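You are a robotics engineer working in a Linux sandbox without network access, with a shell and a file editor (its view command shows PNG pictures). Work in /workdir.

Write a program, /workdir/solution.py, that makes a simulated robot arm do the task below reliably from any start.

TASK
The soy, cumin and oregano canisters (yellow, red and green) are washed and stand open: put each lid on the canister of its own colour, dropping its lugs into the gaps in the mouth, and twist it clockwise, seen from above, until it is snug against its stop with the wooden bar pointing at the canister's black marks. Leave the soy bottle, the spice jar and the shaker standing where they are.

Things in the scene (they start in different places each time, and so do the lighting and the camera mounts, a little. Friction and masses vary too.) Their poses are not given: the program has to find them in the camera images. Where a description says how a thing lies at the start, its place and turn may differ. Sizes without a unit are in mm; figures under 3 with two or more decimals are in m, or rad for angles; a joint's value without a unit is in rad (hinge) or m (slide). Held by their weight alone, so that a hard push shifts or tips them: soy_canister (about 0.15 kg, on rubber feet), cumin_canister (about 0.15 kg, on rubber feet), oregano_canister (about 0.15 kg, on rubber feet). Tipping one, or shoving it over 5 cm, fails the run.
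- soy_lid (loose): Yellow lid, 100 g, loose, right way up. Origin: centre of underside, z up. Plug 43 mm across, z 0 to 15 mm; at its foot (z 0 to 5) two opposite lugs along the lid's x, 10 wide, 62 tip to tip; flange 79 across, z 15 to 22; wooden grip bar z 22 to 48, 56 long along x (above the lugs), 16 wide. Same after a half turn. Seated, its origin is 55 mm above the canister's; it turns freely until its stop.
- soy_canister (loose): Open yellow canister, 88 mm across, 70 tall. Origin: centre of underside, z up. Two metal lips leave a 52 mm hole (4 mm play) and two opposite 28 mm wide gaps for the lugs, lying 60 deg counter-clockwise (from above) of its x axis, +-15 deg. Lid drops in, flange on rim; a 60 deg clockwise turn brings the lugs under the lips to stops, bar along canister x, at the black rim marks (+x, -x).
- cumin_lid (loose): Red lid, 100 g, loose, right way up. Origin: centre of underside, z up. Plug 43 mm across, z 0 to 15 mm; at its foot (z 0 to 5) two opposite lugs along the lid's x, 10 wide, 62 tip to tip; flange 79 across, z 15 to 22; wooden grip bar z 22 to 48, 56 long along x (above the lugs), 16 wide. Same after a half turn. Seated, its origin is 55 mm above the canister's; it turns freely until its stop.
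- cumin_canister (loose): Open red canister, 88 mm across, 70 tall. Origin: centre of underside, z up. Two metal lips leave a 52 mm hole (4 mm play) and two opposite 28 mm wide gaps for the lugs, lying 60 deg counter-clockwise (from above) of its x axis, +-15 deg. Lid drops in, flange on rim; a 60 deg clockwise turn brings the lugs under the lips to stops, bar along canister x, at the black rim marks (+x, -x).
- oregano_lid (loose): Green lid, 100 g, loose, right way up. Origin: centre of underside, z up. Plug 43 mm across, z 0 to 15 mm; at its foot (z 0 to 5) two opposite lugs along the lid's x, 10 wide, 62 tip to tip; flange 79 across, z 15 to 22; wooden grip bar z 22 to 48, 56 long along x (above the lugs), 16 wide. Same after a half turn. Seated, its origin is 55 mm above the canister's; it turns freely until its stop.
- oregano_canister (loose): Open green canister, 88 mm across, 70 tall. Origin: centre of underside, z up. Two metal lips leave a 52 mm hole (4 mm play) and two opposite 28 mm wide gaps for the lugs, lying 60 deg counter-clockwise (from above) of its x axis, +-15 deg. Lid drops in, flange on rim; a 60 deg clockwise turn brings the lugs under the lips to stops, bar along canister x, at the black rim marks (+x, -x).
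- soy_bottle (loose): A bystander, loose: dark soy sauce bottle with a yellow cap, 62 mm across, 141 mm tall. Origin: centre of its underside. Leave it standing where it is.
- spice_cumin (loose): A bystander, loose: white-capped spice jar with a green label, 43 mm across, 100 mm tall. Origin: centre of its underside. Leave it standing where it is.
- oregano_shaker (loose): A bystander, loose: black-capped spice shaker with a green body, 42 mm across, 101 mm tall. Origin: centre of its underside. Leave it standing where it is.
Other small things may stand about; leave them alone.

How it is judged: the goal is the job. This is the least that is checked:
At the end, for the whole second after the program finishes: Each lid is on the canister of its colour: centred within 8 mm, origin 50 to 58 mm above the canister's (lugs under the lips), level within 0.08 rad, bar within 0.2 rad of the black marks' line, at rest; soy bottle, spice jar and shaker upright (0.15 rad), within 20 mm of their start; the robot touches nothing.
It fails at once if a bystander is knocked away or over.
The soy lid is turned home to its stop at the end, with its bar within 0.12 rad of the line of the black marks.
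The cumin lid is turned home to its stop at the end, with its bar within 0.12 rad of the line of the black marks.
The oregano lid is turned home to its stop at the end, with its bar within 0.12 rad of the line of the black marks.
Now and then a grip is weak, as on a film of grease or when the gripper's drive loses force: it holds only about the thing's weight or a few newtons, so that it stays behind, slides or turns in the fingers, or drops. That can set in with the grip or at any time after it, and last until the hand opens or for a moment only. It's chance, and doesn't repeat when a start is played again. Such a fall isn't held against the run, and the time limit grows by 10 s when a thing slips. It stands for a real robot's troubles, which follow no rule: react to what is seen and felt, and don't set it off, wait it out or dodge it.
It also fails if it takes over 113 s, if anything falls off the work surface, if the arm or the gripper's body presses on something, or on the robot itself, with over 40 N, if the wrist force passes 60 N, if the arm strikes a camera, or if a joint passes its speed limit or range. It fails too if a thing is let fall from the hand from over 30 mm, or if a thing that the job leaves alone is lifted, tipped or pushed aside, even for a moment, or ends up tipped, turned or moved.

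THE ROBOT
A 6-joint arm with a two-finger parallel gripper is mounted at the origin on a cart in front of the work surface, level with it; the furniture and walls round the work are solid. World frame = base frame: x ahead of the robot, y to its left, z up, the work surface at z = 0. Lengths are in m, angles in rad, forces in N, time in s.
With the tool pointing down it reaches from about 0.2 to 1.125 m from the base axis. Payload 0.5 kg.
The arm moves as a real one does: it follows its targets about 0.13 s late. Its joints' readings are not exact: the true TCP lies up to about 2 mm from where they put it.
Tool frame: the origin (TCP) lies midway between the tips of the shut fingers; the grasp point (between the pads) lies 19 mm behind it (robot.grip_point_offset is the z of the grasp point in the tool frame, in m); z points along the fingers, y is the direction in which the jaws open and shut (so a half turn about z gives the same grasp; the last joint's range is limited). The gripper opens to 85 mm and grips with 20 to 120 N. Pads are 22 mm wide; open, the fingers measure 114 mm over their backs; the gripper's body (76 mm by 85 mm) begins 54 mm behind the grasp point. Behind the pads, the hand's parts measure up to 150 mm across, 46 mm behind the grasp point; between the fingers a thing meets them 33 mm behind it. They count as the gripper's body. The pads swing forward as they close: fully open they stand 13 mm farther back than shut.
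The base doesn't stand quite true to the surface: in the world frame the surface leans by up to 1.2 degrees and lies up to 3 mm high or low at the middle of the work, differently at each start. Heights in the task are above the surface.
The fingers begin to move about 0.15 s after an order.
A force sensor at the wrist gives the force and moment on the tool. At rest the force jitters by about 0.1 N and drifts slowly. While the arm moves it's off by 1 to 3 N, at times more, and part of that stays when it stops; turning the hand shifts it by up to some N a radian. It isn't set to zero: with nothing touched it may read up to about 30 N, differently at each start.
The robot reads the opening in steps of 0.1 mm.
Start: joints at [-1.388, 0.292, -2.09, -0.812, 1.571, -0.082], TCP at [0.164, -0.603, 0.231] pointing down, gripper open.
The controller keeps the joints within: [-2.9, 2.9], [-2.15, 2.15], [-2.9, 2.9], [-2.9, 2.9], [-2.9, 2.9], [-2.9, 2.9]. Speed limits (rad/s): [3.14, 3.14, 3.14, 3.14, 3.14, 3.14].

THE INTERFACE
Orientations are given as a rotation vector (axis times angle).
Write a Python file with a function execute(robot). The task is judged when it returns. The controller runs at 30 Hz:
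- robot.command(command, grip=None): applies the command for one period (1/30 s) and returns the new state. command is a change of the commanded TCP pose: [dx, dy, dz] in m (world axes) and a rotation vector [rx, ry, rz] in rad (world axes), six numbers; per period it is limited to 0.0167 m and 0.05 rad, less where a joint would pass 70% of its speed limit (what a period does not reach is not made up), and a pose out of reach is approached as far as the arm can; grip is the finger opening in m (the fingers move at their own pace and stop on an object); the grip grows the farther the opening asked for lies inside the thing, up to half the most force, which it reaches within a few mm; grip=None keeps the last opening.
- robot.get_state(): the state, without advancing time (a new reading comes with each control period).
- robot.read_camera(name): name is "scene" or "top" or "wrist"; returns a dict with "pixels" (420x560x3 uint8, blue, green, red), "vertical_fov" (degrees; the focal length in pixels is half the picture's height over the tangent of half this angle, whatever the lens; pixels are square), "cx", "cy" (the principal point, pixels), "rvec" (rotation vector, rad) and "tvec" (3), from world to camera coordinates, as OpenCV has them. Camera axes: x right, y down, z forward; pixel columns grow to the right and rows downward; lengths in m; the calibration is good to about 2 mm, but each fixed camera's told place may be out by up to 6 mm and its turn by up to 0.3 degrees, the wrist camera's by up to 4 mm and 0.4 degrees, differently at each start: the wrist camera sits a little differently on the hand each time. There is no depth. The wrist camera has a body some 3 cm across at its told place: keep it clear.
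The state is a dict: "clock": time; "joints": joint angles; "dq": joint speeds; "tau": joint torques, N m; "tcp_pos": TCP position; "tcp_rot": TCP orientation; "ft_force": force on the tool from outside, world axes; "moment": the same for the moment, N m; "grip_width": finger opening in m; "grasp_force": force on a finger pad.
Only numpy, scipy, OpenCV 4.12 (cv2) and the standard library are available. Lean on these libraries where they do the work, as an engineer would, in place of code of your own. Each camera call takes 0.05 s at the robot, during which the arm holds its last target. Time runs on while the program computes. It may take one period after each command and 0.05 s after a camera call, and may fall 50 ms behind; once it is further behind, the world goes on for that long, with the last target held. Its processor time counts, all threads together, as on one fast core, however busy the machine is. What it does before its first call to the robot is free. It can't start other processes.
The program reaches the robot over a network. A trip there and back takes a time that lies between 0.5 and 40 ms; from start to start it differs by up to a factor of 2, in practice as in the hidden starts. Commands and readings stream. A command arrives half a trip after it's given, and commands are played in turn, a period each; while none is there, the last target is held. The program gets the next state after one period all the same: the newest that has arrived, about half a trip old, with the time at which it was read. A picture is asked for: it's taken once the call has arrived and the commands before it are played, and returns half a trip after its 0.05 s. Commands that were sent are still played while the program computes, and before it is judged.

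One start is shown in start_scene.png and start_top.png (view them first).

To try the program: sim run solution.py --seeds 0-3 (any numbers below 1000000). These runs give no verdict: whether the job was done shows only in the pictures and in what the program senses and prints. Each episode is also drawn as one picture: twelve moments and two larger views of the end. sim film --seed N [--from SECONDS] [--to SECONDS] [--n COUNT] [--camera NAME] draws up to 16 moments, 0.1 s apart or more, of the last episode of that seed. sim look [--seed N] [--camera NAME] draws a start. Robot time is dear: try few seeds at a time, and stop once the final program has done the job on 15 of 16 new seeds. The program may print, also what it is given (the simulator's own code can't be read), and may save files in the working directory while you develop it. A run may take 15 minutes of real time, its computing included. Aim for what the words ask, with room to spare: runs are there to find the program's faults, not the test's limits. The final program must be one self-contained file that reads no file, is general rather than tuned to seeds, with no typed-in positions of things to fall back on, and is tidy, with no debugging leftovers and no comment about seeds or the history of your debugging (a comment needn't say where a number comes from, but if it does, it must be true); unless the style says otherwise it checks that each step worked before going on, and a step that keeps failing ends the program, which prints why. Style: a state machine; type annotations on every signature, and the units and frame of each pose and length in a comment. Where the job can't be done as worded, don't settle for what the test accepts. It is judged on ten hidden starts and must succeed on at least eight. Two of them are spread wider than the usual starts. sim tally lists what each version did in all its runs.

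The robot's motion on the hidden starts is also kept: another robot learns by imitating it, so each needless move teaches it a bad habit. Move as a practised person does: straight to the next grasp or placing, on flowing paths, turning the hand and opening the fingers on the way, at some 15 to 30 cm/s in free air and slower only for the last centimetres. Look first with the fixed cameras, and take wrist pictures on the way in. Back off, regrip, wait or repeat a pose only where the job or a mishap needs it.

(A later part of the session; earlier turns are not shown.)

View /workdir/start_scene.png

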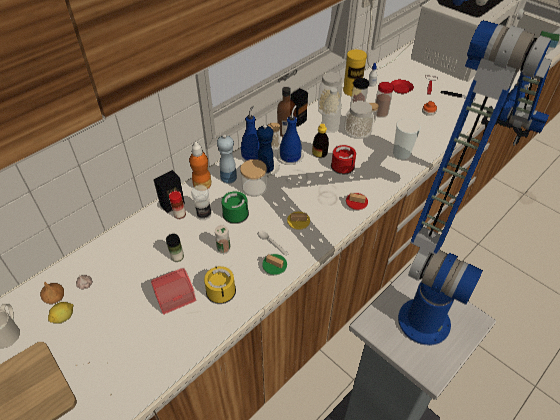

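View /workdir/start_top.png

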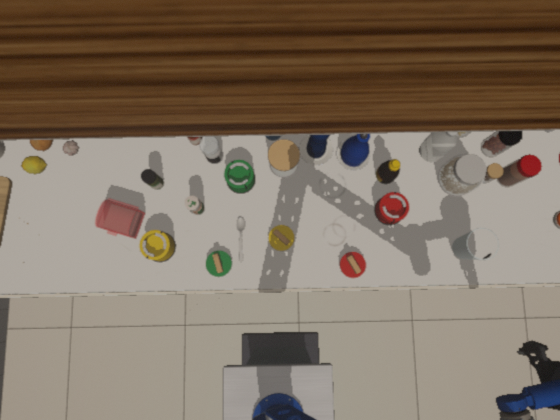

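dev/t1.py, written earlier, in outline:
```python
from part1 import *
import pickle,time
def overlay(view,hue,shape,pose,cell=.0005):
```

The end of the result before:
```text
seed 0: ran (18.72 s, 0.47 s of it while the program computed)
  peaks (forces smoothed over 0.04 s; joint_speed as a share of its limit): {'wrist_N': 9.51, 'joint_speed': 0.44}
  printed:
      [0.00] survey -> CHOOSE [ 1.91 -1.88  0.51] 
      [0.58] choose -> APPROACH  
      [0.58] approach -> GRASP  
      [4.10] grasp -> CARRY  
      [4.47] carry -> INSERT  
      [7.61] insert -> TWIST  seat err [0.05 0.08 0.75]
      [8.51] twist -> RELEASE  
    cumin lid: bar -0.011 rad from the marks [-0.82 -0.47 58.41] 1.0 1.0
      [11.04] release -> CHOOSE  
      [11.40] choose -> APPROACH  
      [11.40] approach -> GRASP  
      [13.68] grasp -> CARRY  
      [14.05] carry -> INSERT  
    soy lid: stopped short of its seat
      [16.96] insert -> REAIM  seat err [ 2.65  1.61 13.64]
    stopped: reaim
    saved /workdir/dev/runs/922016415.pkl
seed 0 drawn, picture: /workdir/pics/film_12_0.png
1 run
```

```bash
cd /workdir/dev; cat > an.py <<'E'
from t1 import *
import sys,glob
def load(k=-1):
    f=sorted(glob.glob('runs/*.pkl'))[k] if abs(k)<1000 else f'runs/{k}.pkl'
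    return pickle.load(open(f,'rb'))
def showlog(log,t0,t1,every=1):
    for l in [l for l in log if t0<=l['clock']<=t1][::every]:
        T=Pose(l['tcp_pos'],matrix(l['tcp_rot']))
        print(f"{l['clock']:.2f} {l['tag'][:7]:7}",l['tcp_pos']*1000,(l['tcp_pos']-l['wish'])*1000,f"yaw {np.degrees(T.yaw):.1f}/{np.degrees(l['wyaw']):.1f}",l['ft_force'],f"Mz {l['moment'][2]:.3f} w {l['grip_width']*1000:.1f} F {l['grasp_force']:.0f}")
def showfits(pics,fits,skip=6):
    ims=[]
    for f in fits[skip:]:
        c=pics[f['pic']];v=View.of(c,np.zeros(3));v.projection=f['proj'];v.blockers=f['blockers'];v.backdrop=f['backdrop']
        shape={2:LID,9:CANISTER,3:CLOSED_CANISTER,1:[BAR]}[f['n']];P=Pose(f['p'],f['R'])
        print(f"{c['state']['clock']:.2f}",f['tag'],f['n'],f['p']*1000,f"yaw {np.degrees(fold(P.yaw)):.1f} sh {f['share']:.2f} len {f['length']:.2f}",'d',f['d']*1000,'sd',f['sd']*1000)
        try: im=overlay(v,f['hue'],shape,P,.0005)
        except Exception: continue
        cv2.putText(im,f"{c['state']['clock']:.1f} {f['tag']}",(2,14),0,.5,(255,0,255),1);ims.append(im)
    sheet(ims,7)
E
python3 -c "
from an import *
log,pics,fits=load();showfits(pics,fits);showlog(log,6.8,11.4);showlog(log,15.8,17)"
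```

View /workdir/dev/o.png

```text
3.17 approach 2 [ 412.69 -116.08   -1.48] yaw -36.3 sh 1.00 len 0.35 d [-1.85  0.94 -1.48  7.91 -7.16 -5.88] sd [0.26 0.21 0.81 6.51 7.02 8.58]
6.69 carry 2 [522.1  233.01 160.19] yaw 20.8 sh 1.00 len 0.18 d [ 0.2   0.15  2.09  0.26 -0.17 -2.99] sd [ 0.26  0.24  1.03  3.93  3.98 14.44]
6.69 carry 9 [546.45 323.48   5.17] yaw -28.7 sh 0.98 len 0.59 d [-4.1   0.38  6.18  5.1  -0.35 25.4 ] sd [0.36 0.3  0.46 4.59 5.65 5.98]
7.08 carry 2 [542.01 296.46 145.09] yaw 28.6 sh 1.00 len 0.12 d [-0.03 -0.03 -0.03  0.22 -0.15 -0.43] sd [ 0.32  0.34  1.07  3.94  3.98 15.12]
7.08 carry 9 [546.47 322.85   5.22] yaw -28.6 sh 0.99 len 0.31 d [ 0.01 -0.63  0.05  1.78 -2.86  1.18] sd [0.27 0.3  0.72 4.14 4.06 6.61]
11.40 release 3 [546.31 322.76   4.98] yaw -36.3 sh 1.00 len 0.18 d [ 2.03  0.81 -0.24  5.19 -1.21 19.06] sd [ 0.34  0.36  0.87  6.24  6.09 11.02]
11.40 release 1 [545.31 322.56  63.39] yaw -36.9 sh 1.00 len 0.13 d [ 1.03  0.61  3.57  0.8  -0.54  8.34] sd [0.69 0.48 2.42 7.82 7.9  9.18]
12.75 approach 2 [417.73 145.83   1.86] yaw 9.0 sh 1.00 len 0.33 d [-1.5  -0.61 -0.25  7.03 -1.25 14.19] sd [0.34 0.22 0.86 5.95 7.55 8.69]
16.04 carry 2 [ 568.34 -115.3   158.89] yaw 27.4 sh 1.00 len 0.15 d [  0.29   0.56   1.29   0.35  -0.1  -11.92] sd [ 0.33  0.23  1.07  3.93  3.97 15.95]
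16.04 carry 9 [ 614.55 -198.8    -0.67] yaw -27.8 sh 0.99 len 0.46 d [-1.25  0.22  0.45 11.26 -3.66  2.34] sd [0.33 0.43 0.61 4.88 5.57 8.6 ]
16.43 carry 2 [ 599.73 -173.21  140.7 ] yaw 30.5 sh 1.00 len 0.12 d [-0.25 -0.05  0.12  0.14 -0.24 -6.48] sd [ 0.38  0.26  1.05  3.94  3.97 15.85]
16.43 carry 9 [ 614.58 -198.69   -0.23] yaw -28.1 sh 1.00 len 0.20 d [ 0.03  0.11  0.43  0.44 -0.67 -3.68] sd [0.3  0.37 0.98 4.5  4.66 9.81]
6.83 carry   [531.55 263.81 186.23] [ -5.84 -23.07   6.25] yaw 24.9/27.4 [ 2.27  2.74 -8.05] Mz -0.040 w 14.7 F 60
6.86 carry   [533.51 269.29 185.15] [ -5.04 -22.9    7.72] yaw 25.5/28.1 [ 2.06  3.07 -6.74] Mz -0.039 w 14.7 F 60
6.89 carry   [535.41 274.96 183.7 ] [ -4.12 -22.09   9.14] yaw 26.2/28.7 [ 1.53  3.2  -6.21] Mz -0.029 w 14.7 F 60
6.92 carry   [537.04 280.55 181.75] [ -3.32 -20.85  10.38] yaw 26.9/29.3 [ 0.33  4.2  -6.59] Mz -0.014 w 14.7 F 60
6.96 carry   [538.34 285.9  179.29] [ -2.71 -19.35  11.39] yaw 27.5/29.8 [ 0.68  3.32 -7.63] Mz -0.016 w 14.7 F 60
6.99 carry   [539.67 291.04 176.6 ] [ -1.98 -17.54  12.4 ] yaw 28.2/30.2 [ 1.75  3.59 -7.76] Mz -0.028 w 14.7 F 60
7.03 carry   [540.96 295.85 173.7 ] [ -1.23 -15.58  13.38] yaw 28.8/30.6 [ 1.59  3.19 -7.92] Mz -0.006 w 14.7 F 60
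7.11 carry   [542.92 305.13 165.63] [ 0.21 -8.68  9.33] yaw 29.9/30.9 [ 1.19  5.13 -8.19] Mz -0.007 w 14.7 F 60
7.14 carry   [543.21 307.39 162.9 ] [-0.02 -8.36 10.73] yaw 30.2/31.1 [ 0.95  4.47 -7.08] Mz -0.019 w 14.7 F 60
7.17 carry   [543.67 309.44 160.31] [-0.08 -7.87 12.26] yaw 30.5/31.2 [ 0.84  4.27 -7.63] Mz -0.014 w 14.7 F 60
7.21 carry   [544.3  311.41 157.53] [ 0.14 -7.16 13.47] yaw 30.7/31.3 [ 1.1   4.16 -7.84] Mz -0.006 w 14.7 F 60
7.24 carry   [544.96 313.22 154.39] [ 0.46 -6.32 14.17] yaw 30.9/31.4 [ 1.78  4.33 -9.01] Mz -0.024 w 14.7 F 60
7.28 carry   [545.52 314.87 150.93] [ 0.77 -5.41 14.37] yaw 31.1/31.5 [ 1.37  3.45 -8.67] Mz -0.034 w 14.7 F 60
7.31 carry   [545.98 316.26 147.24] [ 1.02 -4.6  14.15] yaw 31.2/31.5 [ 1.66  3.9  -8.19] Mz -0.017 w 14.7 F 60
7.34 carry   [546.36 317.37 143.48] [ 1.24 -3.91 13.63] yaw 31.3/31.6 [ 2.44  3.18 -8.2 ] Mz -0.021 w 14.7 F 60
7.38 carry   [546.75 318.31 139.82] [ 1.52 -3.27 13.01] yaw 31.4/31.6 [ 1.74  3.92 -8.52] Mz -0.031 w 14.7 F 60
7.41 carry   [547.24 319.13 136.4 ] [ 1.92 -2.66 12.4 ] yaw 31.5/31.6 [ 0.96  4.4  -8.24] Mz -0.027 w 14.7 F 60
7.44 carry   [547.76 319.82 133.21] [ 2.38 -2.12 11.8 ] yaw 31.5/31.6 [ 0.9   4.52 -9.07] Mz -0.014 w 14.7 F 60
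7.47 carry   [548.31 320.41 130.27] [ 2.89 -1.64 11.23] yaw 31.5/31.6 [ 1.31  4.17 -8.54] Mz -0.024 w 14.7 F 60
7.51 carry   [548.84 320.9  127.59] [ 3.39 -1.21 10.69] yaw 31.6/31.6 [ 1.23  4.23 -8.66] Mz -0.008 w 14.7 F 60
7.54 carry   [549.36 321.32 125.15] [ 3.91 -0.83 10.14] yaw 31.6/31.6 [ 1.7   4.38 -8.79] Mz -0.028 w 14.7 F 60
7.58 carry   [549.86 321.69 122.95] [ 4.4  -0.48  9.61] yaw 31.6/31.6 [ 1.82  4.11 -9.25] Mz -0.007 w 14.7 F 60
7.61 carry   [550.33 322.01 120.99] [ 4.87 -0.17  9.15] yaw 31.6/31.6 [ 1.41  3.78 -9.11] Mz -0.027 w 14.7 F 60
7.64 insert  [550.66 322.26 119.24] [5.2  0.08 8.73] yaw 31.6/31.6 [ 1.7   3.75 -8.56] Mz -0.028 w 14.7 F 60
7.67 insert  [550.54 322.33 117.47] [5.08 0.15 8.29] yaw 31.6/31.6 [ 1.06  3.94 -8.55] Mz -0.035 w 14.7 F 60
7.71 insert  [550.1  322.26 115.71] [4.64 0.08 7.87] yaw 31.6/31.6 [ 1.44  4.42 -8.63] Mz -0.016 w 14.7 F 60
7.74 insert  [549.48 322.12 114.02] [ 4.02 -0.06  7.51] yaw 31.6/31.6 [ 1.29  4.22 -8.47] Mz -0.034 w 14.7 F 60
7.78 insert  [548.81 321.97 112.4 ] [ 3.35 -0.21  7.22] yaw 31.6/31.6 [ 1.42  4.1  -8.5 ] Mz -0.013 w 14.7 F 60
7.81 insert  [548.16 321.83 110.85] [ 2.7  -0.35  7.01] yaw 31.7/31.6 [ 1.83  4.08 -8.67] Mz -0.019 w 14.7 F 60
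7.84 insert  [547.56 321.71 109.37] [ 2.09 -0.47  6.86] yaw 31.7/31.6 [ 1.65  3.8  -8.04] Mz -0.005 w 14.7 F 60
7.88 insert  [547.03 321.63 107.93] [ 1.57 -0.55  6.76] yaw 31.7/31.6 [ 1.64  4.19 -7.82] Mz -0.029 w 14.7 F 60
7.91 insert  [546.59 321.56 106.51] [ 1.13 -0.62  6.66] yaw 31.7/31.6 [ 1.38  4.52 -7.74] Mz -0.033 w 14.7 F 60
7.94 insert  [546.21 321.53 105.11] [ 0.75 -0.65  6.6 ] yaw 31.7/31.6 [ 1.13  3.84 -8.02] Mz -0.010 w 14.7 F 60
7.97 insert  [545.91 321.51 103.72] [ 0.45 -0.67  6.54] yaw 31.7/31.6 [ 0.86  3.37 -8.42] Mz -0.017 w 14.7 F 60
8.01 insert  [545.66 321.51 102.33] [ 0.2  -0.67  6.49] yaw 31.7/31.6 [ 1.03  3.27 -8.38] Mz -0.025 w 14.7 F 60
8.04 insert  [545.48 321.52 100.95] [ 0.01 -0.66  6.43] yaw 31.6/31.6 [ 1.33  3.9  -8.47] Mz -0.023 w 14.7 F 60
8.07 insert  [545.32 321.54  99.56] [-0.14 -0.64  6.32] yaw 31.6/31.6 [ 1.53  4.36 -8.46] Mz -0.010 w 14.7 F 60
8.11 insert  [545.22 321.56  98.18] [-0.25 -0.62  6.  ] yaw 31.6/31.6 [ 1.45  3.74 -7.93] Mz -0.029 w 14.7 F 60
8.14 insert  [545.12 321.58  96.82] [-0.34 -0.6   5.51] yaw 31.6/31.6 [ 0.91  3.54 -8.27] Mz -0.022 w 14.7 F 60
8.18 insert  [545.03 321.58  95.53] [-0.43 -0.6   4.94] yaw 31.6/31.6 [ 0.95  4.05 -8.31] Mz -0.013 w 14.7 F 60
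8.21 insert  [544.95 321.57  94.35] [-0.51 -0.61  4.35] yaw 31.6/31.6 [ 0.6   3.96 -7.95] Mz -0.023 w 14.7 F 60
8.24 insert  [544.89 321.55  93.3 ] [-0.57 -0.63  3.8 ] yaw 31.6/31.6 [ 1.21  3.54 -8.03] Mz -0.026 w 14.7 F 60
8.28 insert  [544.83 321.54  92.41] [-0.63 -0.64  3.37] yaw 31.6/31.6 [ 1.43  3.36 -8.31] Mz -0.021 w 14.7 F 60
8.31 insert  [544.78 321.6   91.66] [-0.68 -0.58  3.09] yaw 31.6/31.6 [ 0.98  3.45 -8.16] Mz -0.026 w 14.7 F 60
8.34 insert  [544.78 321.59  91.04] [-0.68 -0.59  2.94] yaw 31.6/31.6 [ 1.01  3.17 -7.51] Mz -0.018 w 14.7 F 60
8.38 insert  [544.79 321.61  90.51] [-0.67 -0.57  2.87] yaw 31.6/31.6 [ 1.07  3.09 -8.25] Mz -0.008 w 14.7 F 60
8.41 insert  [544.82 321.61  90.03] [-0.65 -0.57  2.86] yaw 31.6/31.6 [ 1.08  3.43 -8.  ] Mz -0.014 w 14.7 F 60
8.44 insert  [544.93 321.76  89.75] [-0.53 -0.42  3.05] yaw 31.6/31.6 [-0.14  3.11 -5.13] Mz -0.005 w 14.7 F 61
8.47 insert  [545.22 321.95  89.66] [-0.24 -0.23  3.43] yaw 31.6/31.6 [ 0.26  3.2  -4.06] Mz 0.004 w 14.7 F 61
8.51 insert  [545.42 322.13  89.58] [-0.04 -0.05  0.92] yaw 31.6/31.6 [ 0.18  4.01 -3.01] Mz 0.020 w 14.7 F 61
8.54 twist   [545.47 322.15  89.56] [ 0.01 -0.03  0.9 ] yaw 31.6/31.3 [ 0.32  3.24 -3.06] Mz 0.025 w 14.7 F 61
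8.57 twist   [545.48 322.17  89.56] [ 0.02 -0.02  0.89] yaw 31.6/30.8 [ 0.2   3.31 -3.01] Mz 0.028 w 14.7 F 61
8.61 twist   [545.46 322.16  89.56] [ 0.02 -0.05  0.9 ] yaw 31.4/30.1 [ 0.01  2.81 -3.16] Mz 0.043 w 14.7 F 61
8.64 twist   [545.47 322.17  89.56] [ 0.04 -0.06  0.9 ] yaw 31.1/29.0 [ 0.04  2.71 -3.19] Mz 0.020 w 14.7 F 61
8.68 twist   [545.47 322.17  89.56] [ 0.05 -0.08  0.9 ] yaw 30.6/27.8 [ 0.22  3.04 -3.43] Mz 0.038 w 14.7 F 61
8.71 twist   [545.47 322.17  89.56] [ 0.06 -0.11  0.9 ] yaw 29.9/26.2 [ 0.07  2.88 -2.47] Mz 0.038 w 14.7 F 61
8.74 twist   [545.47 322.17  89.56] [ 0.08 -0.14  0.9 ] yaw 29.0/24.5 [ 0.79  3.68 -2.96] Mz 0.024 w 14.7 F 61
8.78 twist   [545.46 322.17  89.56] [ 0.09 -0.17  0.9 ] yaw 27.9/22.6 [ 1.49  3.55 -3.36] Mz 0.016 w 14.7 F 61
8.81 twist   [545.46 322.18  89.56] [ 0.11 -0.21  0.9 ] yaw 26.5/20.6 [ 0.44  3.93 -3.88] Mz 0.046 w 14.7 F 61
8.84 twist   [545.46 322.17  89.56] [ 0.12 -0.25  0.89] yaw 25.0/18.7 [-0.31  4.06 -3.83] Mz 0.039 w 14.7 F 61
8.88 twist   [545.46 322.18  89.56] [ 0.13 -0.28  0.9 ] yaw 23.3/16.8 [-0.11  3.95 -4.37] Mz 0.031 w 14.7 F 61
8.91 twist   [545.41 322.27  89.56] [ 0.1  -0.22  0.89] yaw 21.6/14.9 [ 0.18  3.18 -3.44] Mz 0.037 w 14.7 F 61
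8.94 twist   [545.32 322.4   89.55] [ 0.02 -0.13  0.89] yaw 19.8/13.0 [-0.93  3.22 -3.89] Mz 0.043 w 14.7 F 61
8.97 twist   [545.25 322.52  89.55] [-0.04 -0.06  0.88] yaw 18.0/11.1 [ 0.14  2.81 -2.86] Mz 0.040 w 14.7 F 61
9.01 twist   [545.19 322.61  89.54] [-0.09  0.    0.88] yaw 16.1/9.2 [ 0.29  3.76 -3.08] Mz 0.027 w 14.7 F 61
9.04 twist   [545.13 322.7   89.54] [-0.14  0.05  0.87] yaw 14.2/7.3 [-0.18  3.51 -3.45] Mz 0.028 w 14.7 F 61
9.07 twist   [545.09 322.77  89.54] [-0.18  0.07  0.87] yaw 12.3/5.4 [ 0.07  3.37 -3.72] Mz 0.007 w 14.7 F 61
9.11 twist   [545.05 322.83  89.53] [-0.22  0.1   0.87] yaw 10.4/3.5 [-0.27  3.83 -4.42] Mz 0.032 w 14.7 F 61
9.14 twist   [544.99 322.89  89.52] [-0.27  0.12  0.85] yaw 8.5/1.5 [ 0.97  4.2  -3.37] Mz 0.046 w 14.7 F 61
9.18 twist   [544.92 322.95  89.51] [-0.34  0.14  0.84] yaw 6.6/-0.4 [ 0.37  4.23 -3.46] Mz 0.036 w 14.7 F 61
9.21 twist   [544.88 323.01  89.5 ] [-0.38  0.15  0.84] yaw 4.7/-2.3 [-0.38  3.29 -4.31] Mz 0.025 w 14.7 F 61
9.24 twist   [544.83 323.06  89.49] [-0.43  0.16  0.83] yaw 2.8/-4.2 [ 0.37  4.58 -3.88] Mz 0.050 w 14.7 F 61
9.28 twist   [544.79 323.11  89.48] [-0.47  0.18  0.82] yaw 0.9/-6.1 [ 0.49  4.43 -2.8 ] Mz 0.039 w 14.7 F 61
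9.31 twist   [544.74 323.15  89.47] [-0.52  0.18  0.81] yaw -1.0/-8.0 [ 0.27  3.76 -3.89] Mz 0.041 w 14.7 F 61
9.34 twist   [544.71 323.2   89.47] [-0.56  0.18  0.8 ] yaw -2.9/-9.9 [ 1.15  4.85 -3.5 ] Mz 0.047 w 14.7 F 61
9.38 twist   [544.67 323.24  89.45] [-0.61  0.19  0.79] yaw -4.8/-11.8 [ 0.43  4.54 -3.2 ] Mz 0.053 w 14.7 F 61
9.41 twist   [544.63 323.28  89.45] [-0.66  0.19  0.79] yaw -6.7/-13.7 [-0.2   4.37 -2.16] Mz 0.047 w 14.7 F 61
9.44 twist   [544.58 323.32  89.44] [-0.71  0.19  0.77] yaw -8.6/-15.6 [ 0.05  5.12 -2.24] Mz 0.057 w 14.7 F 61
9.47 twist   [544.54 323.36  89.43] [-0.76  0.2   0.77] yaw -10.5/-17.3 [ 0.72  3.98 -2.67] Mz 0.053 w 14.7 F 61
9.51 twist   [544.51 323.4   89.42] [-0.8   0.2   0.76] yaw -12.4/-18.8 [ 0.14  4.85 -3.43] Mz 0.053 w 14.7 F 61
9.54 twist   [544.47 323.43  89.41] [-0.85  0.21  0.75] yaw -14.1/-20.1 [ 0.85  4.65 -3.97] Mz 0.069 w 14.7 F 61
9.57 twist   [544.44 323.46  89.41] [-0.88  0.21  0.74] yaw -15.8/-21.3 [ 0.82  4.72 -3.08] Mz 0.062 w 14.7 F 61
9.61 twist   [544.41 323.49  89.4 ] [-0.92  0.22  0.73] yaw -17.4/-22.3 [ 1.62  4.28 -1.69] Mz 0.055 w 14.7 F 61
9.64 twist   [544.39 323.51  89.39] [-0.95  0.23  0.73] yaw -18.8/-23.1 [ 1.64  3.78 -2.37] Mz 0.056 w 14.7 F 61
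9.68 twist   [544.36 323.54  89.39] [-0.99  0.24  0.72] yaw -20.0/-23.7 [ 1.02  3.97 -1.96] Mz 0.067 w 14.7 F 61
9.71 twist   [544.34 323.56  89.38] [-1.01  0.25  0.72] yaw -21.1/-24.2 [ 0.34  4.55 -3.18] Mz 0.047 w 14.7 F 61
9.74 twist   [544.32 323.56  89.37] [-1.03  0.25  0.71] yaw -22.0/-24.6 [ 0.72  4.69 -2.77] Mz 0.051 w 14.7 F 61
9.78 twist   [544.31 323.58  89.37] [-1.04  0.26  0.71] yaw -22.8/-25.0 [ 0.61  4.8  -2.68] Mz 0.067 w 14.7 F 61
9.81 twist   [544.3  323.59  89.37] [-1.06  0.26  0.7 ] yaw -23.4/-25.4 [ 0.68  4.59 -2.56] Mz 0.069 w 14.7 F 61
9.84 twist   [544.28 323.6   89.36] [-1.08  0.26  0.7 ] yaw -24.0/-25.9 [ 0.87  5.04 -2.02] Mz 0.062 w 14.7 F 61
9.88 twist   [544.25 323.59  89.35] [-1.12  0.25  0.68] yaw -24.5/-26.3 [ 0.55  5.12 -1.62] Mz 0.072 w 14.7 F 61
9.91 twist   [544.22 323.59  89.34] [-1.15  0.24  0.67] yaw -25.0/-26.7 [ 0.52  5.27 -1.39] Mz 0.063 w 14.7 F 61
9.94 twist   [544.22 323.59  89.33] [-1.15  0.23  0.67] yaw -25.5/-27.1 [ 0.53  5.26 -1.41] Mz 0.070 w 14.7 F 61
9.97 twist   [544.21 323.6   89.33] [-1.16  0.23  0.67] yaw -25.9/-27.5 [-0.04  4.98 -1.28] Mz 0.084 w 14.7 F 61
10.01 twist   [544.21 323.59  89.33] [-1.17  0.22  0.67] yaw -26.4/-28.0 [ 0.15  5.14 -1.9 ] Mz 0.086 w 14.7 F 61
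10.04 twist   [544.21 323.6   89.33] [-1.18  0.21  0.66] yaw -26.8/-28.4 [ 0.37  5.39 -1.68] Mz 0.084 w 14.7 F 61
10.07 twist   [544.2  323.6   89.32] [-1.19  0.21  0.66] yaw -27.2/-28.8 [ 0.56  5.55 -1.61] Mz 0.076 w 14.7 F 61
10.11 twist   [544.2  323.6   89.32] [-1.19  0.2   0.66] yaw -27.6/-29.2 [ 0.76  5.12 -1.39] Mz 0.065 w 14.7 F 61
10.14 twist   [544.19 323.6   89.32] [-1.2   0.19  0.66] yaw -28.1/-29.6 [ 1.    5.68 -1.87] Mz 0.060 w 14.7 F 61
10.18 twist   [544.19 323.61  89.32] [-1.21  0.19  0.66] yaw -28.5/-30.1 [ 0.83  5.49 -1.56] Mz 0.083 w 14.7 F 61
10.21 twist   [544.19 323.61  89.33] [-1.21  0.19  0.66] yaw -28.9/-30.5 [ 0.4   5.33 -1.87] Mz 0.067 w 14.7 F 61
10.24 twist   [544.18 323.61  89.32] [-1.22  0.18  0.65] yaw -29.3/-30.9 [ 0.32  5.44 -1.52] Mz 0.077 w 14.7 F 61
10.28 twist   [544.19 323.64  89.31] [-1.22  0.2   0.65] yaw -29.7/-31.3 [ 0.93  4.94 -2.35] Mz 0.099 w 14.7 F 61
10.31 twist   [544.18 323.65  89.32] [-1.24  0.2   0.65] yaw -30.2/-31.7 [ 1.3   4.91 -2.4 ] Mz 0.111 w 14.7 F 61
10.34 twist   [544.17 323.66  89.32] [-1.25  0.21  0.65] yaw -30.6/-32.2 [ 1.19  5.17 -2.65] Mz 0.107 w 14.7 F 61
10.38 twist   [544.14 323.66  89.3 ] [-1.28  0.19  0.64] yaw -31.0/-32.6 [ 1.37  5.24 -1.81] Mz 0.122 w 14.7 F 61
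10.41 twist   [544.13 323.64  89.3 ] [-1.3   0.17  0.63] yaw -31.4/-33.0 [ 0.84  5.71 -1.1 ] Mz 0.118 w 14.7 F 61
10.44 twist   [544.12 323.65  89.29] [-1.32  0.17  0.63] yaw -31.8/-33.4 [ 0.99  6.11 -1.24] Mz 0.122 w 14.7 F 61
10.47 twist   [544.12 323.65  89.29] [-1.32  0.17  0.63] yaw -32.3/-33.8 [ 1.54  5.79 -1.25] Mz 0.108 w 14.7 F 61
10.51 twist   [544.11 323.65  89.29] [-1.33  0.15  0.62] yaw -32.7/-34.3 [ 1.24  5.48 -1.24] Mz 0.119 w 14.7 F 61
10.54 twist   [544.12 323.64  89.29] [-1.33  0.14  0.62] yaw -33.1/-34.7 [ 1.54  5.4  -1.23] Mz 0.113 w 14.7 F 61
10.57 twist   [544.11 323.64  89.28] [-1.34  0.13  0.62] yaw -33.5/-35.1 [ 1.06  5.37 -1.1 ] Mz 0.127 w 14.7 F 61
10.61 twist   [544.11 323.64  89.28] [-1.35  0.12  0.62] yaw -33.9/-35.5 [ 1.36  5.12 -1.42] Mz 0.112 w 14.7 F 61
10.64 twist   [544.11 323.64  89.28] [-1.35  0.12  0.62] yaw -34.4/-35.9 [ 1.54  4.7  -1.39] Mz 0.124 w 14.7 F 61
10.68 twist   [544.11 323.64  89.29] [-1.35  0.11  0.62] yaw -34.8/-36.4 [ 1.67  5.25 -1.02] Mz 0.116 w 14.7 F 61
10.71 twist   [544.11 323.64  89.28] [-1.37  0.1   0.62] yaw -35.2/-36.8 [ 1.51  5.09 -1.08] Mz 0.111 w 14.7 F 61
10.74 twist   [544.1  323.64  89.28] [-1.38  0.09  0.61] yaw -35.6/-37.2 [ 1.47  5.13 -1.17] Mz 0.132 w 14.7 F 61
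10.78 twist   [544.1  323.63  89.27] [-1.38  0.09  0.61] yaw -36.0/-37.2 [ 0.71  5.18 -1.17] Mz 0.108 w 14.7 F 61
10.81 twist   [544.1  323.64  89.27] [-1.38  0.09  0.61] yaw -36.4/-37.2 [ 0.93  5.09 -1.3 ] Mz 0.117 w 14.7 F 61
10.84 twist   [544.1  323.64  89.27] [-1.38  0.09  0.61] yaw -36.6/-37.2 [ 1.12  5.31 -1.59] Mz 0.116 w 14.7 F 61
10.88 twist   [544.1  323.63  89.27] [-1.37  0.09  0.61] yaw -36.8/-37.2 [ 1.03  5.44 -1.34] Mz 0.128 w 14.7 F 61
10.91 twist   [544.1  323.63  89.27] [-1.38  0.09  0.61] yaw -36.9/-37.2 [ 1.49  5.47 -1.44] Mz 0.120 w 14.7 F 61
10.94 twist   [544.1  323.64  89.27] [-1.38  0.09  0.61] yaw -37.0/-37.2 [ 1.24  5.46 -1.6 ] Mz 0.137 w 14.7 F 61
10.97 twist   [544.09 323.63  89.27] [-1.38  0.08  0.61] yaw -37.1/-37.2 [ 1.37  5.5  -1.21] Mz 0.150 w 14.7 F 61
11.01 twist   [544.09 323.63  89.27] [-1.39  0.08  0.6 ] yaw -37.1/-37.2 [ 1.46  5.72 -1.07] Mz 0.129 w 14.7 F 61
11.04 twist   [544.09 323.63  89.27] [-1.39  0.09  0.6 ] yaw -37.1/-37.2 [ 1.5   5.77 -1.1 ] Mz 0.144 w 14.7 F 61
11.07 release [544.09 323.63  89.27] [-1.39  0.09  0.61] yaw -37.1/-37.2 [ 1.45  5.86 -1.3 ] Mz 0.131 w 14.7 F 61
11.11 release [544.09 323.63  89.27] [-1.39  0.09  0.61] yaw -37.1/-37.2 [ 1.41  5.79 -1.27] Mz 0.132 w 14.7 F 61
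11.14 release [544.09 323.63  89.27] [-1.39  0.09  0.61] yaw -37.1/-37.2 [ 1.36  5.72 -1.18] Mz 0.160 w 14.7 F 61
11.18 release [544.09 323.63  89.27] [-1.39  0.09  0.61] yaw -37.1/-37.2 [ 1.39  5.76 -1.35] Mz 0.127 w 14.7 F 61
11.21 release [544.02 323.53  89.15] [-1.46 -0.01  0.48] yaw -37.2/-37.2 [ 2.53  6.89 -4.78] Mz 0.054 w 16.1 F 4
11.24 release [543.32 322.72  88.42] [-2.16 -0.83 -0.24] yaw -37.2/-37.2 [ 0.6   3.6  -8.78] Mz 0.017 w 20.6 F 0
11.28 release [543.35 322.75  88.48] [-2.12 -0.79 -0.18] yaw -37.2/-37.2 [ 1.69  4.8  -6.88] Mz 0.018 w 25.5 F 0
11.31 release [543.17 322.65  88.3 ] [-2.31 -0.89 -0.36] yaw -37.2/-37.2 [ 1.02  3.97 -7.97] Mz 0.018 w 30.5 F 0
11.34 release [543.31 322.7   88.44] [-2.17 -0.84 -0.22] yaw -37.2/-37.2 [ 1.46  4.73 -7.28] Mz 0.031 w 35.4 F 0
15.82 carry   [544.4  -79.04 188.52] [-18.44  31.2   -0.48] yaw 25.6/27.6 [ 1.86  3.79 -8.67] Mz -0.008 w 14.6 F 60
15.85 carry   [548.91 -86.94 188.52] [-18.08  30.62  -0.48] yaw 26.1/28.1 [ 1.95  3.9  -9.2 ] Mz -0.022 w 14.6 F 60
15.88 carry   [553.35 -94.7  188.51] [-17.68  29.97  -0.45] yaw 26.7/28.5 [ 2.69  4.08 -9.17] Mz -0.014 w 14.6 F 60
15.92 carry   [ 557.69 -102.31  188.51] [-17.25  29.28  -0.15] yaw 27.2/28.9 [  2.94   4.33 -10.08] Mz -0.018 w 14.6 F 60
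15.95 carry   [ 561.93 -109.74  188.47] [-16.8   28.53   0.46] yaw 27.7/29.3 [ 1.55  4.16 -9.03] Mz -0.021 w 14.6 F 60
15.98 carry   [ 566.08 -116.99  188.37] [-16.3   27.74   1.38] yaw 28.1/29.6 [ 1.55  3.49 -8.45] Mz -0.016 w 14.6 F 60
16.07 carry   [ 576.08 -134.25  187.55] [-9.78 16.67  1.99] yaw 29.0/30.0 [ 3.06  2.13 -8.27] Mz -0.021 w 14.6 F 60
16.11 carry   [ 578.37 -138.41  187.07] [-10.75  18.43   3.36] yaw 29.3/30.3 [ 1.51  3.67 -7.65] Mz -0.027 w 14.6 F 60
16.14 carry   [ 580.53 -142.48  186.31] [-11.64  19.97   4.88] yaw 29.6/30.6 [ 1.74  4.17 -8.84] Mz -0.016 w 14.6 F 60
16.18 carry   [ 582.94 -146.91  185.25] [-12.03  20.81   6.55] yaw 29.9/31.0 [ 0.92  3.98 -8.29] Mz -0.030 w 14.6 F 60
16.21 carry   [ 585.61 -151.69  183.85] [-11.93  20.91   8.26] yaw 30.2/31.3 [ 1.57  2.81 -8.86] Mz -0.018 w 14.6 F 60
16.24 carry   [ 588.26 -156.6   181.94] [-11.59  20.44   9.84] yaw 30.5/31.6 [ 2.27  3.06 -8.63] Mz -0.020 w 14.6 F 60
16.27 carry   [ 590.71 -161.46  179.47] [-11.2   19.58  11.16] yaw 30.8/31.8 [ 2.02  2.73 -8.81] Mz -0.022 w 14.6 F 60
16.31 carry   [ 593.08 -166.19  176.56] [-10.64  18.39  12.3 ] yaw 31.1/32.1 [ 1.26  2.5  -8.39] Mz -0.003 w 14.6 F 60
16.34 carry   [ 595.53 -170.75  173.46] [-9.75 16.89 13.4 ] yaw 31.3/32.3 [ 2.24  2.44 -8.23] Mz -0.036 w 14.6 F 60
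16.38 carry   [ 597.9  -175.03  170.08] [-8.72 15.22 14.31] yaw 31.6/32.4 [ 0.73  2.28 -8.65] Mz -0.024 w 14.6 F 60
16.46 carry   [ 602.95 -183.72  161.22] [-4.83  8.72  9.74] yaw 32.1/32.6 [ 1.14  2.32 -8.66] Mz -0.030 w 14.6 F 60
16.49 carry   [ 604.32 -185.93  158.36] [-4.46  8.31 11.1 ] yaw 32.2/32.7 [ 1.41  3.76 -9.  ] Mz -0.007 w 14.6 F 60
16.52 carry   [ 605.77 -187.88  155.67] [-3.87  7.82 12.51] yaw 32.3/32.7 [ 1.15  4.24 -8.22] Mz -0.011 w 14.6 F 60
16.56 carry   [ 607.29 -189.8   152.83] [-3.07  7.08 13.64] yaw 32.5/32.8 [ 0.83  3.23 -8.64] Mz -0.026 w 14.6 F 60
16.59 carry   [ 608.71 -191.59  149.65] [-2.21  6.23 14.27] yaw 32.6/32.9 [ 0.74  3.33 -8.92] Mz -0.022 w 14.6 F 60
16.62 carry   [ 609.95 -193.18  146.16] [-1.44  5.37 14.41] yaw 32.6/32.9 [ 1.37  3.78 -9.19] Mz -0.010 w 14.6 F 60
16.66 carry   [ 610.98 -194.55  142.47] [-0.77  4.56 14.15] yaw 32.7/32.9 [ 1.1   3.63 -8.26] Mz -0.027 w 14.6 F 60
16.69 carry   [ 611.81 -195.68  138.7 ] [-0.24  3.85 13.61] yaw 32.8/33.0 [ 0.23  4.14 -8.73] Mz -0.022 w 14.6 F 60
16.73 carry   [ 612.46 -196.6   134.98] [ 0.2   3.24 12.9 ] yaw 32.8/33.0 [ 1.42  4.65 -9.11] Mz -0.027 w 14.6 F 60
16.76 carry   [ 612.98 -197.34  131.38] [ 0.56  2.74 12.1 ] yaw 32.9/33.0 [ 1.01  4.06 -8.87] Mz -0.030 w 14.6 F 60
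16.79 carry   [ 613.49 -197.94  128.02] [ 0.95  2.3  11.33] yaw 32.9/33.0 [ 1.46  3.57 -9.36] Mz -0.029 w 14.6 F 60
16.82 carry   [ 614.03 -198.47  124.95] [ 1.43  1.87 10.61] yaw 32.9/33.0 [ 1.97  4.24 -8.15] Mz -0.025 w 14.6 F 60
16.86 carry   [ 614.56 -198.91  122.16] [1.92 1.5  9.95] yaw 33.0/33.0 [ 1.91  3.18 -8.55] Mz -0.036 w 14.6 F 60
16.89 carry   [ 615.07 -199.28  119.62] [2.41 1.16 9.32] yaw 33.0/33.0 [ 2.51  3.1  -8.58] Mz -0.018 w 14.6 F 60
16.93 carry   [ 615.55 -199.59  117.35] [2.89 0.87 8.73] yaw 33.0/33.0 [ 2.02  3.19 -9.32] Mz -0.024 w 14.6 F 60
16.96 carry   [ 616.   -199.86  115.33] [3.33 0.59 8.19] yaw 33.0/33.0 [ 1.05  2.83 -9.19] Mz -0.016 w 14.6 F 60
16.99 insert  [ 616.43 -200.12  113.58] [3.76 0.34 7.77] yaw 33.0/33.0 [ 1.57  3.19 -8.86] Mz -0.027 w 14.6 F 60
```

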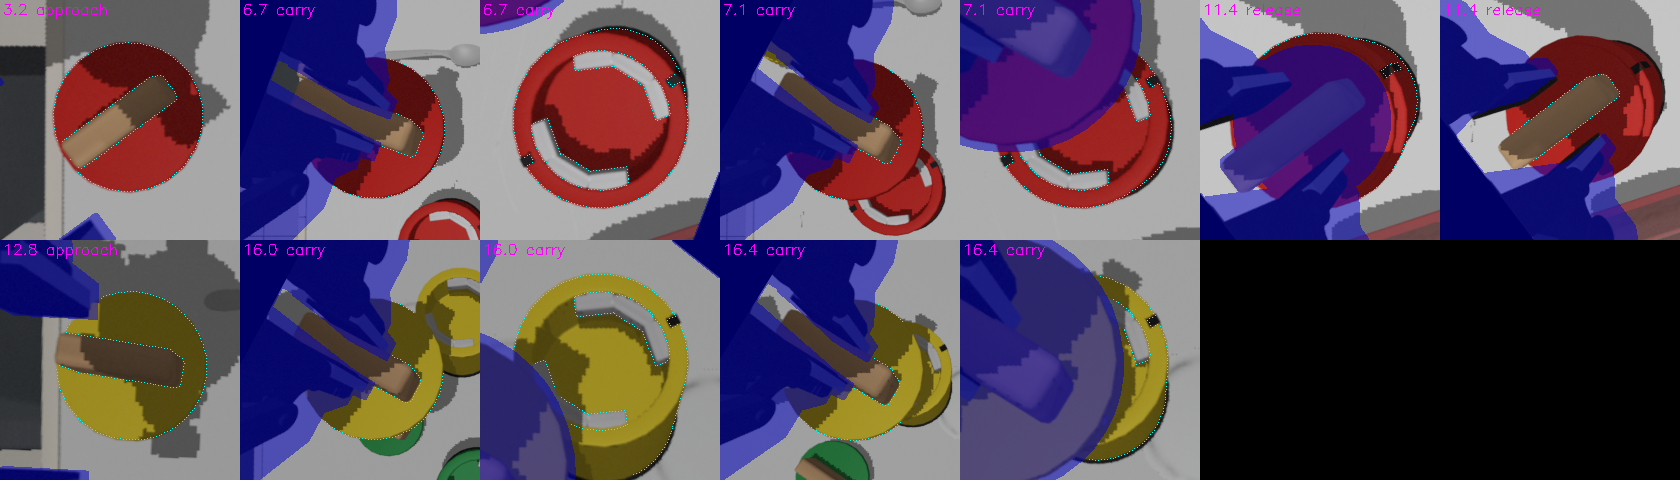

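```bash
cd /workdir/dev; cat > kin.py <<'E'
from an import *
from scipy.optimize import least_squares
log,pics,fits=load()
Q=np.array([l['joints'] for l in log]);P=np.array([l['tcp_pos'] for l in log])
def fk(q,a):
    q=np.atleast_2d(q);h,l1,l2,l3,l4,d=a
    t1=q[:,1];t2=t1-q[:,2];t3=t2+q[:,3]
    r=l1*np.sin(t1)+l2*np.sin(t2)+l3*np.sin(t3)+l4*np.cos(t3);z=h+l1*np.cos(t1)+l2*np.cos(t2)+l3*np.cos(t3)-l4*np.sin(t3)
    return np.c_[r*np.cos(q[:,0])-d*np.sin(q[:,0]),r*np.sin(q[:,0])+d*np.cos(q[:,0]),z]
r=least_squares(lambda a:(fk(Q,a)-P).ravel(),[.2,.5,.4,.15,.25,.05]);A=r.x
if __name__=='__main__':
  print(A*1000,np.abs(r.fun).max())
  q=Q[0,:4].copy()
  for l in log:
    w=l['wish']+l['trim']
    q=least_squares(lambda x:np.r_[fk(x,A)[0]-w,x[1]-x[2]+x[3]-np.pi/2],q).x
    l['qd']=q
  for i,l in enumerate(log):
    if i%2==0 and (2.8<l['clock']<5.8 or 6.6<l['clock']<8.5):
        v=(log[i-3]['qd']-log[i-4]['qd'])*30
        print(f"{l['clock']:.2f}",l['tag'][:5],'v',v,'err vs 4 late',(l['joints'][:4]-log[i-4]['qd'])*1000,'tau',l['tau'][:4],'tilt',round((l['joints'][1]-l['joints'][2]+l['joints'][3]-np.pi/2)*1000,1))
E
python3 kin.py
```

```text
[241.87 557.43 458.91 146.59 211.54  51.04] 0.000905900583186181
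2.82 appro v [ 0.39  0.36 -0.11 -0.48] err vs 4 late [-0.91 -8.34 -1.68 -9.45] tau [ 3.59  8.17  3.99 -3.18] tilt -16.1
2.88 appro v [ 0.3   0.45 -0.15 -0.6 ] err vs 4 late [ -1.36  -7.95  -2.13 -11.08] tau [ 3.31  8.5   3.69 -3.17] tilt -16.9
2.95 appro v [ 0.22  0.55 -0.18 -0.73] err vs 4 late [ -1.85  -7.03  -2.49 -13.08] tau [ 2.94  8.94  3.29 -3.23] tilt -17.6
3.02 appro v [ 0.14  0.67 -0.21 -0.88] err vs 4 late [ -2.59  -6.41  -2.57 -14.01] tau [ 2.7   6.92  3.13 -3.19] tilt -17.8
3.08 appro v [ 0.05  0.69 -0.21 -0.9 ] err vs 4 late [ -3.11  -8.43  -1.73 -10.3 ] tau [ 3.12  4.2   3.04 -3.2 ] tilt -17.0
3.20 appro v [ 0.    0.68 -0.18 -0.86] err vs 4 late [ -1.38  19.8   -8.84 -40.89] tau [ 4.49 -9.9   3.43 -2.87] tilt -12.3
3.27 appro v [ 0.    0.66 -0.15 -0.81] err vs 4 late [ -1.     5.15  -4.63 -21.66] tau [ 4.25  3.98  1.89 -3.33] tilt -11.9
3.33 appro v [ 0.    0.64 -0.13 -0.77] err vs 4 late [ -0.84  -4.61  -2.04 -12.53] tau [ 4.31  3.63  1.11 -3.08] tilt -15.1
3.40 appro v [ 0.    0.61 -0.12 -0.73] err vs 4 late [-0.87 -8.85 -1.08 -7.79] tau [ 4.38  0.75  0.99 -3.05] tilt -15.6
3.47 appro v [ 0.    0.58 -0.11 -0.69] err vs 4 late [ -0.97 -10.46  -0.75  -5.22] tau [ 4.46 -1.5   0.72 -3.13] tilt -14.9
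3.53 appro v [ 0.    0.54 -0.09 -0.63] err vs 4 late [ -1.03 -11.22  -0.5   -3.48] tau [ 4.52 -2.92  0.45 -3.05] tilt -14.2
3.60 appro v [ 0.    0.5  -0.07 -0.56] err vs 4 late [ -1.09 -11.77  -0.27  -2.05] tau [ 4.41 -4.2   0.11 -3.03] tilt -13.5
3.67 appro v [ 0.    0.44 -0.04 -0.49] err vs 4 late [ -1.12 -12.29  -0.1   -0.89] tau [ 4.53 -5.07 -0.28 -2.95] tilt -13.1
3.73 appro v [ 0.    0.39 -0.03 -0.42] err vs 4 late [ -1.13 -12.56  -0.21  -0.48] tau [ 4.46 -5.76 -0.57 -2.96] tilt -12.8
3.80 appro v [ 0.    0.34 -0.02 -0.36] err vs 4 late [ -1.13 -12.89  -0.28  -0.07] tau [ 4.46 -6.33 -0.98 -2.93] tilt -12.7
3.87 appro v [ 0.    0.3  -0.01 -0.31] err vs 4 late [ -1.14 -13.23  -0.32   0.34] tau [ 4.4  -6.94 -1.26 -2.9 ] tilt -12.6
3.93 appro v [ 0.    0.25 -0.01 -0.25] err vs 4 late [ -1.14 -13.44  -0.35   0.69] tau [ 4.41 -6.21 -1.39 -2.83] tilt -12.4
4.00 appro v [ 0.   0.2 -0.  -0.2] err vs 4 late [ -1.16 -12.3   -0.32   0.78] tau [ 4.41 -7.38 -1.59 -2.82] tilt -11.2
4.07 appro v [ 0.    0.14 -0.   -0.14] err vs 4 late [ -1.21 -10.7   -0.3    1.38] tau [ 4.4  -8.53 -1.8  -2.83] tilt -9.0
4.13 grasp v [ 0.    0.08 -0.   -0.08] err vs 4 late [-1.24 -8.94 -0.28  1.72] tau [ 4.34 -8.7  -1.88 -2.81] tilt -6.9
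4.20 grasp v [ 0.    0.08  0.   -0.08] err vs 4 late [-1.27 -7.06 -0.28  1.63] tau [ 4.36 -9.44 -2.04 -2.9 ] tilt -5.2
4.27 grasp v [0. 0. 0. 0.] err vs 4 late [-1.28 -6.06 -0.31  1.76] tau [ 4.27 -8.52 -2.06 -2.78] tilt -4.0
4.33 grasp v [0. 0. 0. 0.] err vs 4 late [-1.28 -4.53 -0.32  0.74] tau [ 4.19 -7.79 -2.15 -2.86] tilt -3.5
4.40 grasp v [0. 0. 0. 0.] err vs 4 late [-1.28 -3.88 -0.32  0.31] tau [ 4.16 -7.48 -2.03 -2.85] tilt -3.2
4.47 grasp v [0. 0. 0. 0.] err vs 4 late [-1.23 -3.71 -0.36 -0.93] tau [ 4.15 -6.64 -2.08 -2.36] tilt -4.3
4.53 carry v [0. 0. 0. 0.] err vs 4 late [-1.26 -3.72 -0.34 -1.  ] tau [  4.17 -11.62  -1.98  -1.78] tilt -4.4
4.60 carry v [ 0.   -0.1   0.01  0.1 ] err vs 4 late [-1.29 -3.76 -0.27 -0.66] tau [  4.24 -28.96  -1.63   0.2 ] tilt -4.2
4.67 carry v [ 0.   -0.19  0.01  0.2 ] err vs 4 late [-1.38 -1.88 -0.85  4.37] tau [  4.4  -37.66  -1.07  -0.62] tilt 3.3
4.73 carry v [ 0.   -0.38  0.01  0.39] err vs 4 late [-1.48 -2.56 -1.24 11.25] tau [  4.56 -38.93   0.23  -0.74] tilt 9.9
4.80 carry v [ 0.   -0.54  0.03  0.57] err vs 4 late [-1.59 -3.37 -2.11 13.69] tau [  4.62 -38.94   2.92  -0.45] tilt 12.4
4.87 carry v [ 0.   -0.71  0.06  0.77] err vs 4 late [-1.69 -4.35 -4.3  16.39] tau [  4.75 -39.     6.13  -0.42] tilt 16.4
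4.93 carry v [ 0.   -0.86  0.1   0.96] err vs 4 late [-1.8  -5.09 -5.   18.76] tau [  4.9  -37.31   6.73  -0.44] tilt 18.7
5.00 carry v [ 0.   -0.97  0.15  1.12] err vs 4 late [-1.8  -3.55 -4.59 17.47] tau [  5.29 -32.92   7.18  -0.47] tilt 18.5
5.07 carry v [ 0.03 -0.93  0.19  1.12] err vs 4 late [-0.12 -0.93 -4.51 13.54] tau [  6.09 -28.79   7.57  -0.53] tilt 17.1
5.13 carry v [ 0.12 -0.88  0.19  1.07] err vs 4 late [ 1.89  1.06 -5.39  8.59] tau [  6.69 -23.39   8.02  -0.69] tilt 15.0
5.20 carry v [ 0.2  -0.7   0.19  0.89] err vs 4 late [ 2.77  4.23 -5.72  2.89] tau [  7.01 -19.99   8.66  -0.73] tilt 12.8
5.27 carry v [ 0.28 -0.55  0.18  0.73] err vs 4 late [ 3.38  4.96 -6.09  0.31] tau [  7.21 -18.39   9.22  -0.75] tilt 11.4
5.33 carry v [ 0.35 -0.42  0.17  0.59] err vs 4 late [ 4.04  5.27 -6.42 -1.09] tau [  7.66 -17.49   9.76  -0.82] tilt 10.6
5.40 carry v [ 0.44 -0.3   0.16  0.45] err vs 4 late [ 4.87  5.77 -6.67 -2.21] tau [  8.21 -16.82  10.25  -0.88] tilt 10.2
5.47 carry v [ 0.53 -0.18  0.15  0.33] err vs 4 late [ 5.9   6.58 -6.79 -3.39] tau [  8.53 -15.69  10.52  -0.92] tilt 10.0
5.53 carry v [ 0.63 -0.06  0.14  0.2 ] err vs 4 late [ 6.09  7.71 -6.93 -5.04] tau [  7.82 -15.06  10.64  -0.91] tilt 9.6
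5.60 carry v [0.63 0.06 0.13 0.07] err vs 4 late [ 4.23  7.9  -7.18 -5.66] tau [  7.22 -11.76  10.97  -0.97] tilt 9.4
5.67 carry v [0.62 0.11 0.14 0.03] err vs 4 late [ 3.3   2.54 -6.89 -3.06] tau [ 6.84  1.45 11.5  -0.91] tilt 6.4
5.73 carry v [0.61 0.12 0.16 0.04] err vs 4 late [ 2.98 -2.01 -6.46 -1.68] tau [ 6.51  2.05 11.52 -0.84] tilt 2.8
6.72 carry v [0.33 0.23 0.33 0.11] err vs 4 late [15.97  7.75  9.08  1.45] tau [ 1.83 -9.34 10.41 -0.8 ] tilt 0.1
6.79 carry v [0.3  0.25 0.3  0.05] err vs 4 late [ 7.62  3.02  1.31 -1.79] tau [ 6.07 -3.84 12.86 -0.93] tilt -0.1
6.86 carry v [ 0.27  0.26  0.26 -0.  ] err vs 4 late [ 2.65 -0.27 -2.79 -3.4 ] tau [ 5.67 -4.26 12.4  -1.09] tilt -0.9
6.92 carry v [ 0.24  0.26  0.21 -0.06] err vs 4 late [ 0.45 -0.94 -3.3  -2.49] tau [ 4.83 -5.44 11.24 -2.52] tilt -0.1
6.99 carry v [ 0.2   0.27  0.15 -0.12] err vs 4 late [-0.47 -0.42 -3.12 -1.35] tau [ 4.18 -6.63 11.17 -3.19] tilt 1.4
7.11 carry v [ 0.16  0.27  0.1  -0.18] err vs 4 late [  5.78  12.69   1.41 -10.56] tau [  2.81 -13.16  10.99  -2.96] tilt 0.7
7.17 carry v [ 0.11  0.27  0.05 -0.22] err vs 4 late [ 1.94  7.19 -1.26 -7.49] tau [ 4.12 -7.07 11.49 -3.15] tilt 1.0
7.24 carry v [ 0.07  0.27  0.02 -0.25] err vs 4 late [-0.33  3.12 -2.11 -6.03] tau [ 4.01 -7.15 11.02 -3.02] tilt -0.8
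7.31 carry v [ 0.05  0.25  0.   -0.25] err vs 4 late [-1.15  0.89 -2.32 -4.56] tau [ 3.91 -9.01 10.78 -2.98] tilt -1.3
7.38 carry v [ 0.03  0.22 -0.01 -0.23] err vs 4 late [-1.44  0.12 -2.15 -3.43] tau [  3.92 -10.47  10.17  -3.06] tilt -1.2
7.44 carry v [ 0.01  0.19 -0.02 -0.21] err vs 4 late [-1.53 -0.15 -1.03 -2.78] tau [  4.08 -11.27   8.79  -3.07] tilt -1.9
7.51 carry v [ 0.01  0.16 -0.02 -0.19] err vs 4 late [-1.56 -0.39  0.55 -2.28] tau [  4.21 -11.56   6.93  -3.05] tilt -3.2
7.58 carry v [ 0.    0.14 -0.02 -0.16] err vs 4 late [-1.57 -0.69  2.22 -1.89] tau [  4.33 -12.     4.93  -3.01] tilt -4.8
7.64 inser v [ 0.    0.11 -0.02 -0.13] err vs 4 late [-1.51 -1.24  3.49 -1.79] tau [  4.41 -12.13   3.42  -2.93] tilt -6.5
7.71 inser v [ 0.01  0.08 -0.03 -0.11] err vs 4 late [-1.44 -1.66  2.86 -1.87] tau [  4.46 -11.8    3.64  -3.03] tilt -6.4
7.78 inser v [ 0.01  0.07 -0.04 -0.1 ] err vs 4 late [-1.46 -1.55  1.63 -2.15] tau [  4.4  -11.35   3.94  -3.08] tilt -5.3
7.84 inser v [ 0.01  0.07 -0.03 -0.1 ] err vs 4 late [-1.43 -1.52  0.62 -2.35] tau [  4.29 -10.95   4.04  -3.03] tilt -4.5
7.91 inser v [ 0.01  0.07 -0.03 -0.1 ] err vs 4 late [-1.39 -1.58 -0.05 -2.4 ] tau [  4.33 -10.92   3.96  -3.03] tilt -3.9
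7.97 inser v [ 0.    0.07 -0.02 -0.09] err vs 4 late [-1.35 -1.63 -0.5  -2.42] tau [  4.32 -10.93   3.89  -2.98] tilt -3.6
8.04 inser v [ 0.    0.08 -0.02 -0.09] err vs 4 late [-1.31 -1.63 -0.82 -2.45] tau [  4.24 -10.92   3.8   -3.03] tilt -3.3
8.11 inser v [ 0.    0.08 -0.01 -0.09] err vs 4 late [-1.29 -1.59 -1.03 -2.45] tau [  4.35 -11.26   3.67  -3.05] tilt -3.0
8.18 inser v [ 0.    0.08 -0.01 -0.08] err vs 4 late [-1.3  -1.79 -1.2  -2.02] tau [  4.33 -11.94   3.6   -2.97] tilt -2.6
8.24 inser v [ 0.    0.05 -0.01 -0.06] err vs 4 late [-1.31 -2.18 -1.31 -1.32] tau [  4.35 -12.32   3.71  -3.03] tilt -2.2
8.31 inser v [ 0.    0.03 -0.01 -0.04] err vs 4 late [-1.29 -2.17 -1.38 -1.17] tau [  4.4  -12.25   3.62  -2.94] tilt -2.0
8.38 inser v [ 0.    0.03 -0.   -0.03] err vs 4 late [-1.29 -2.02 -1.41 -1.44] tau [  4.38 -11.94   3.51  -3.  ] tilt -2.0
8.44 inser v [-0.    0.03 -0.   -0.03] err vs 4 late [-1.28 -2.11 -1.34 -2.06] tau [  4.41 -10.95   3.28  -2.7 ] tilt -2.8
```

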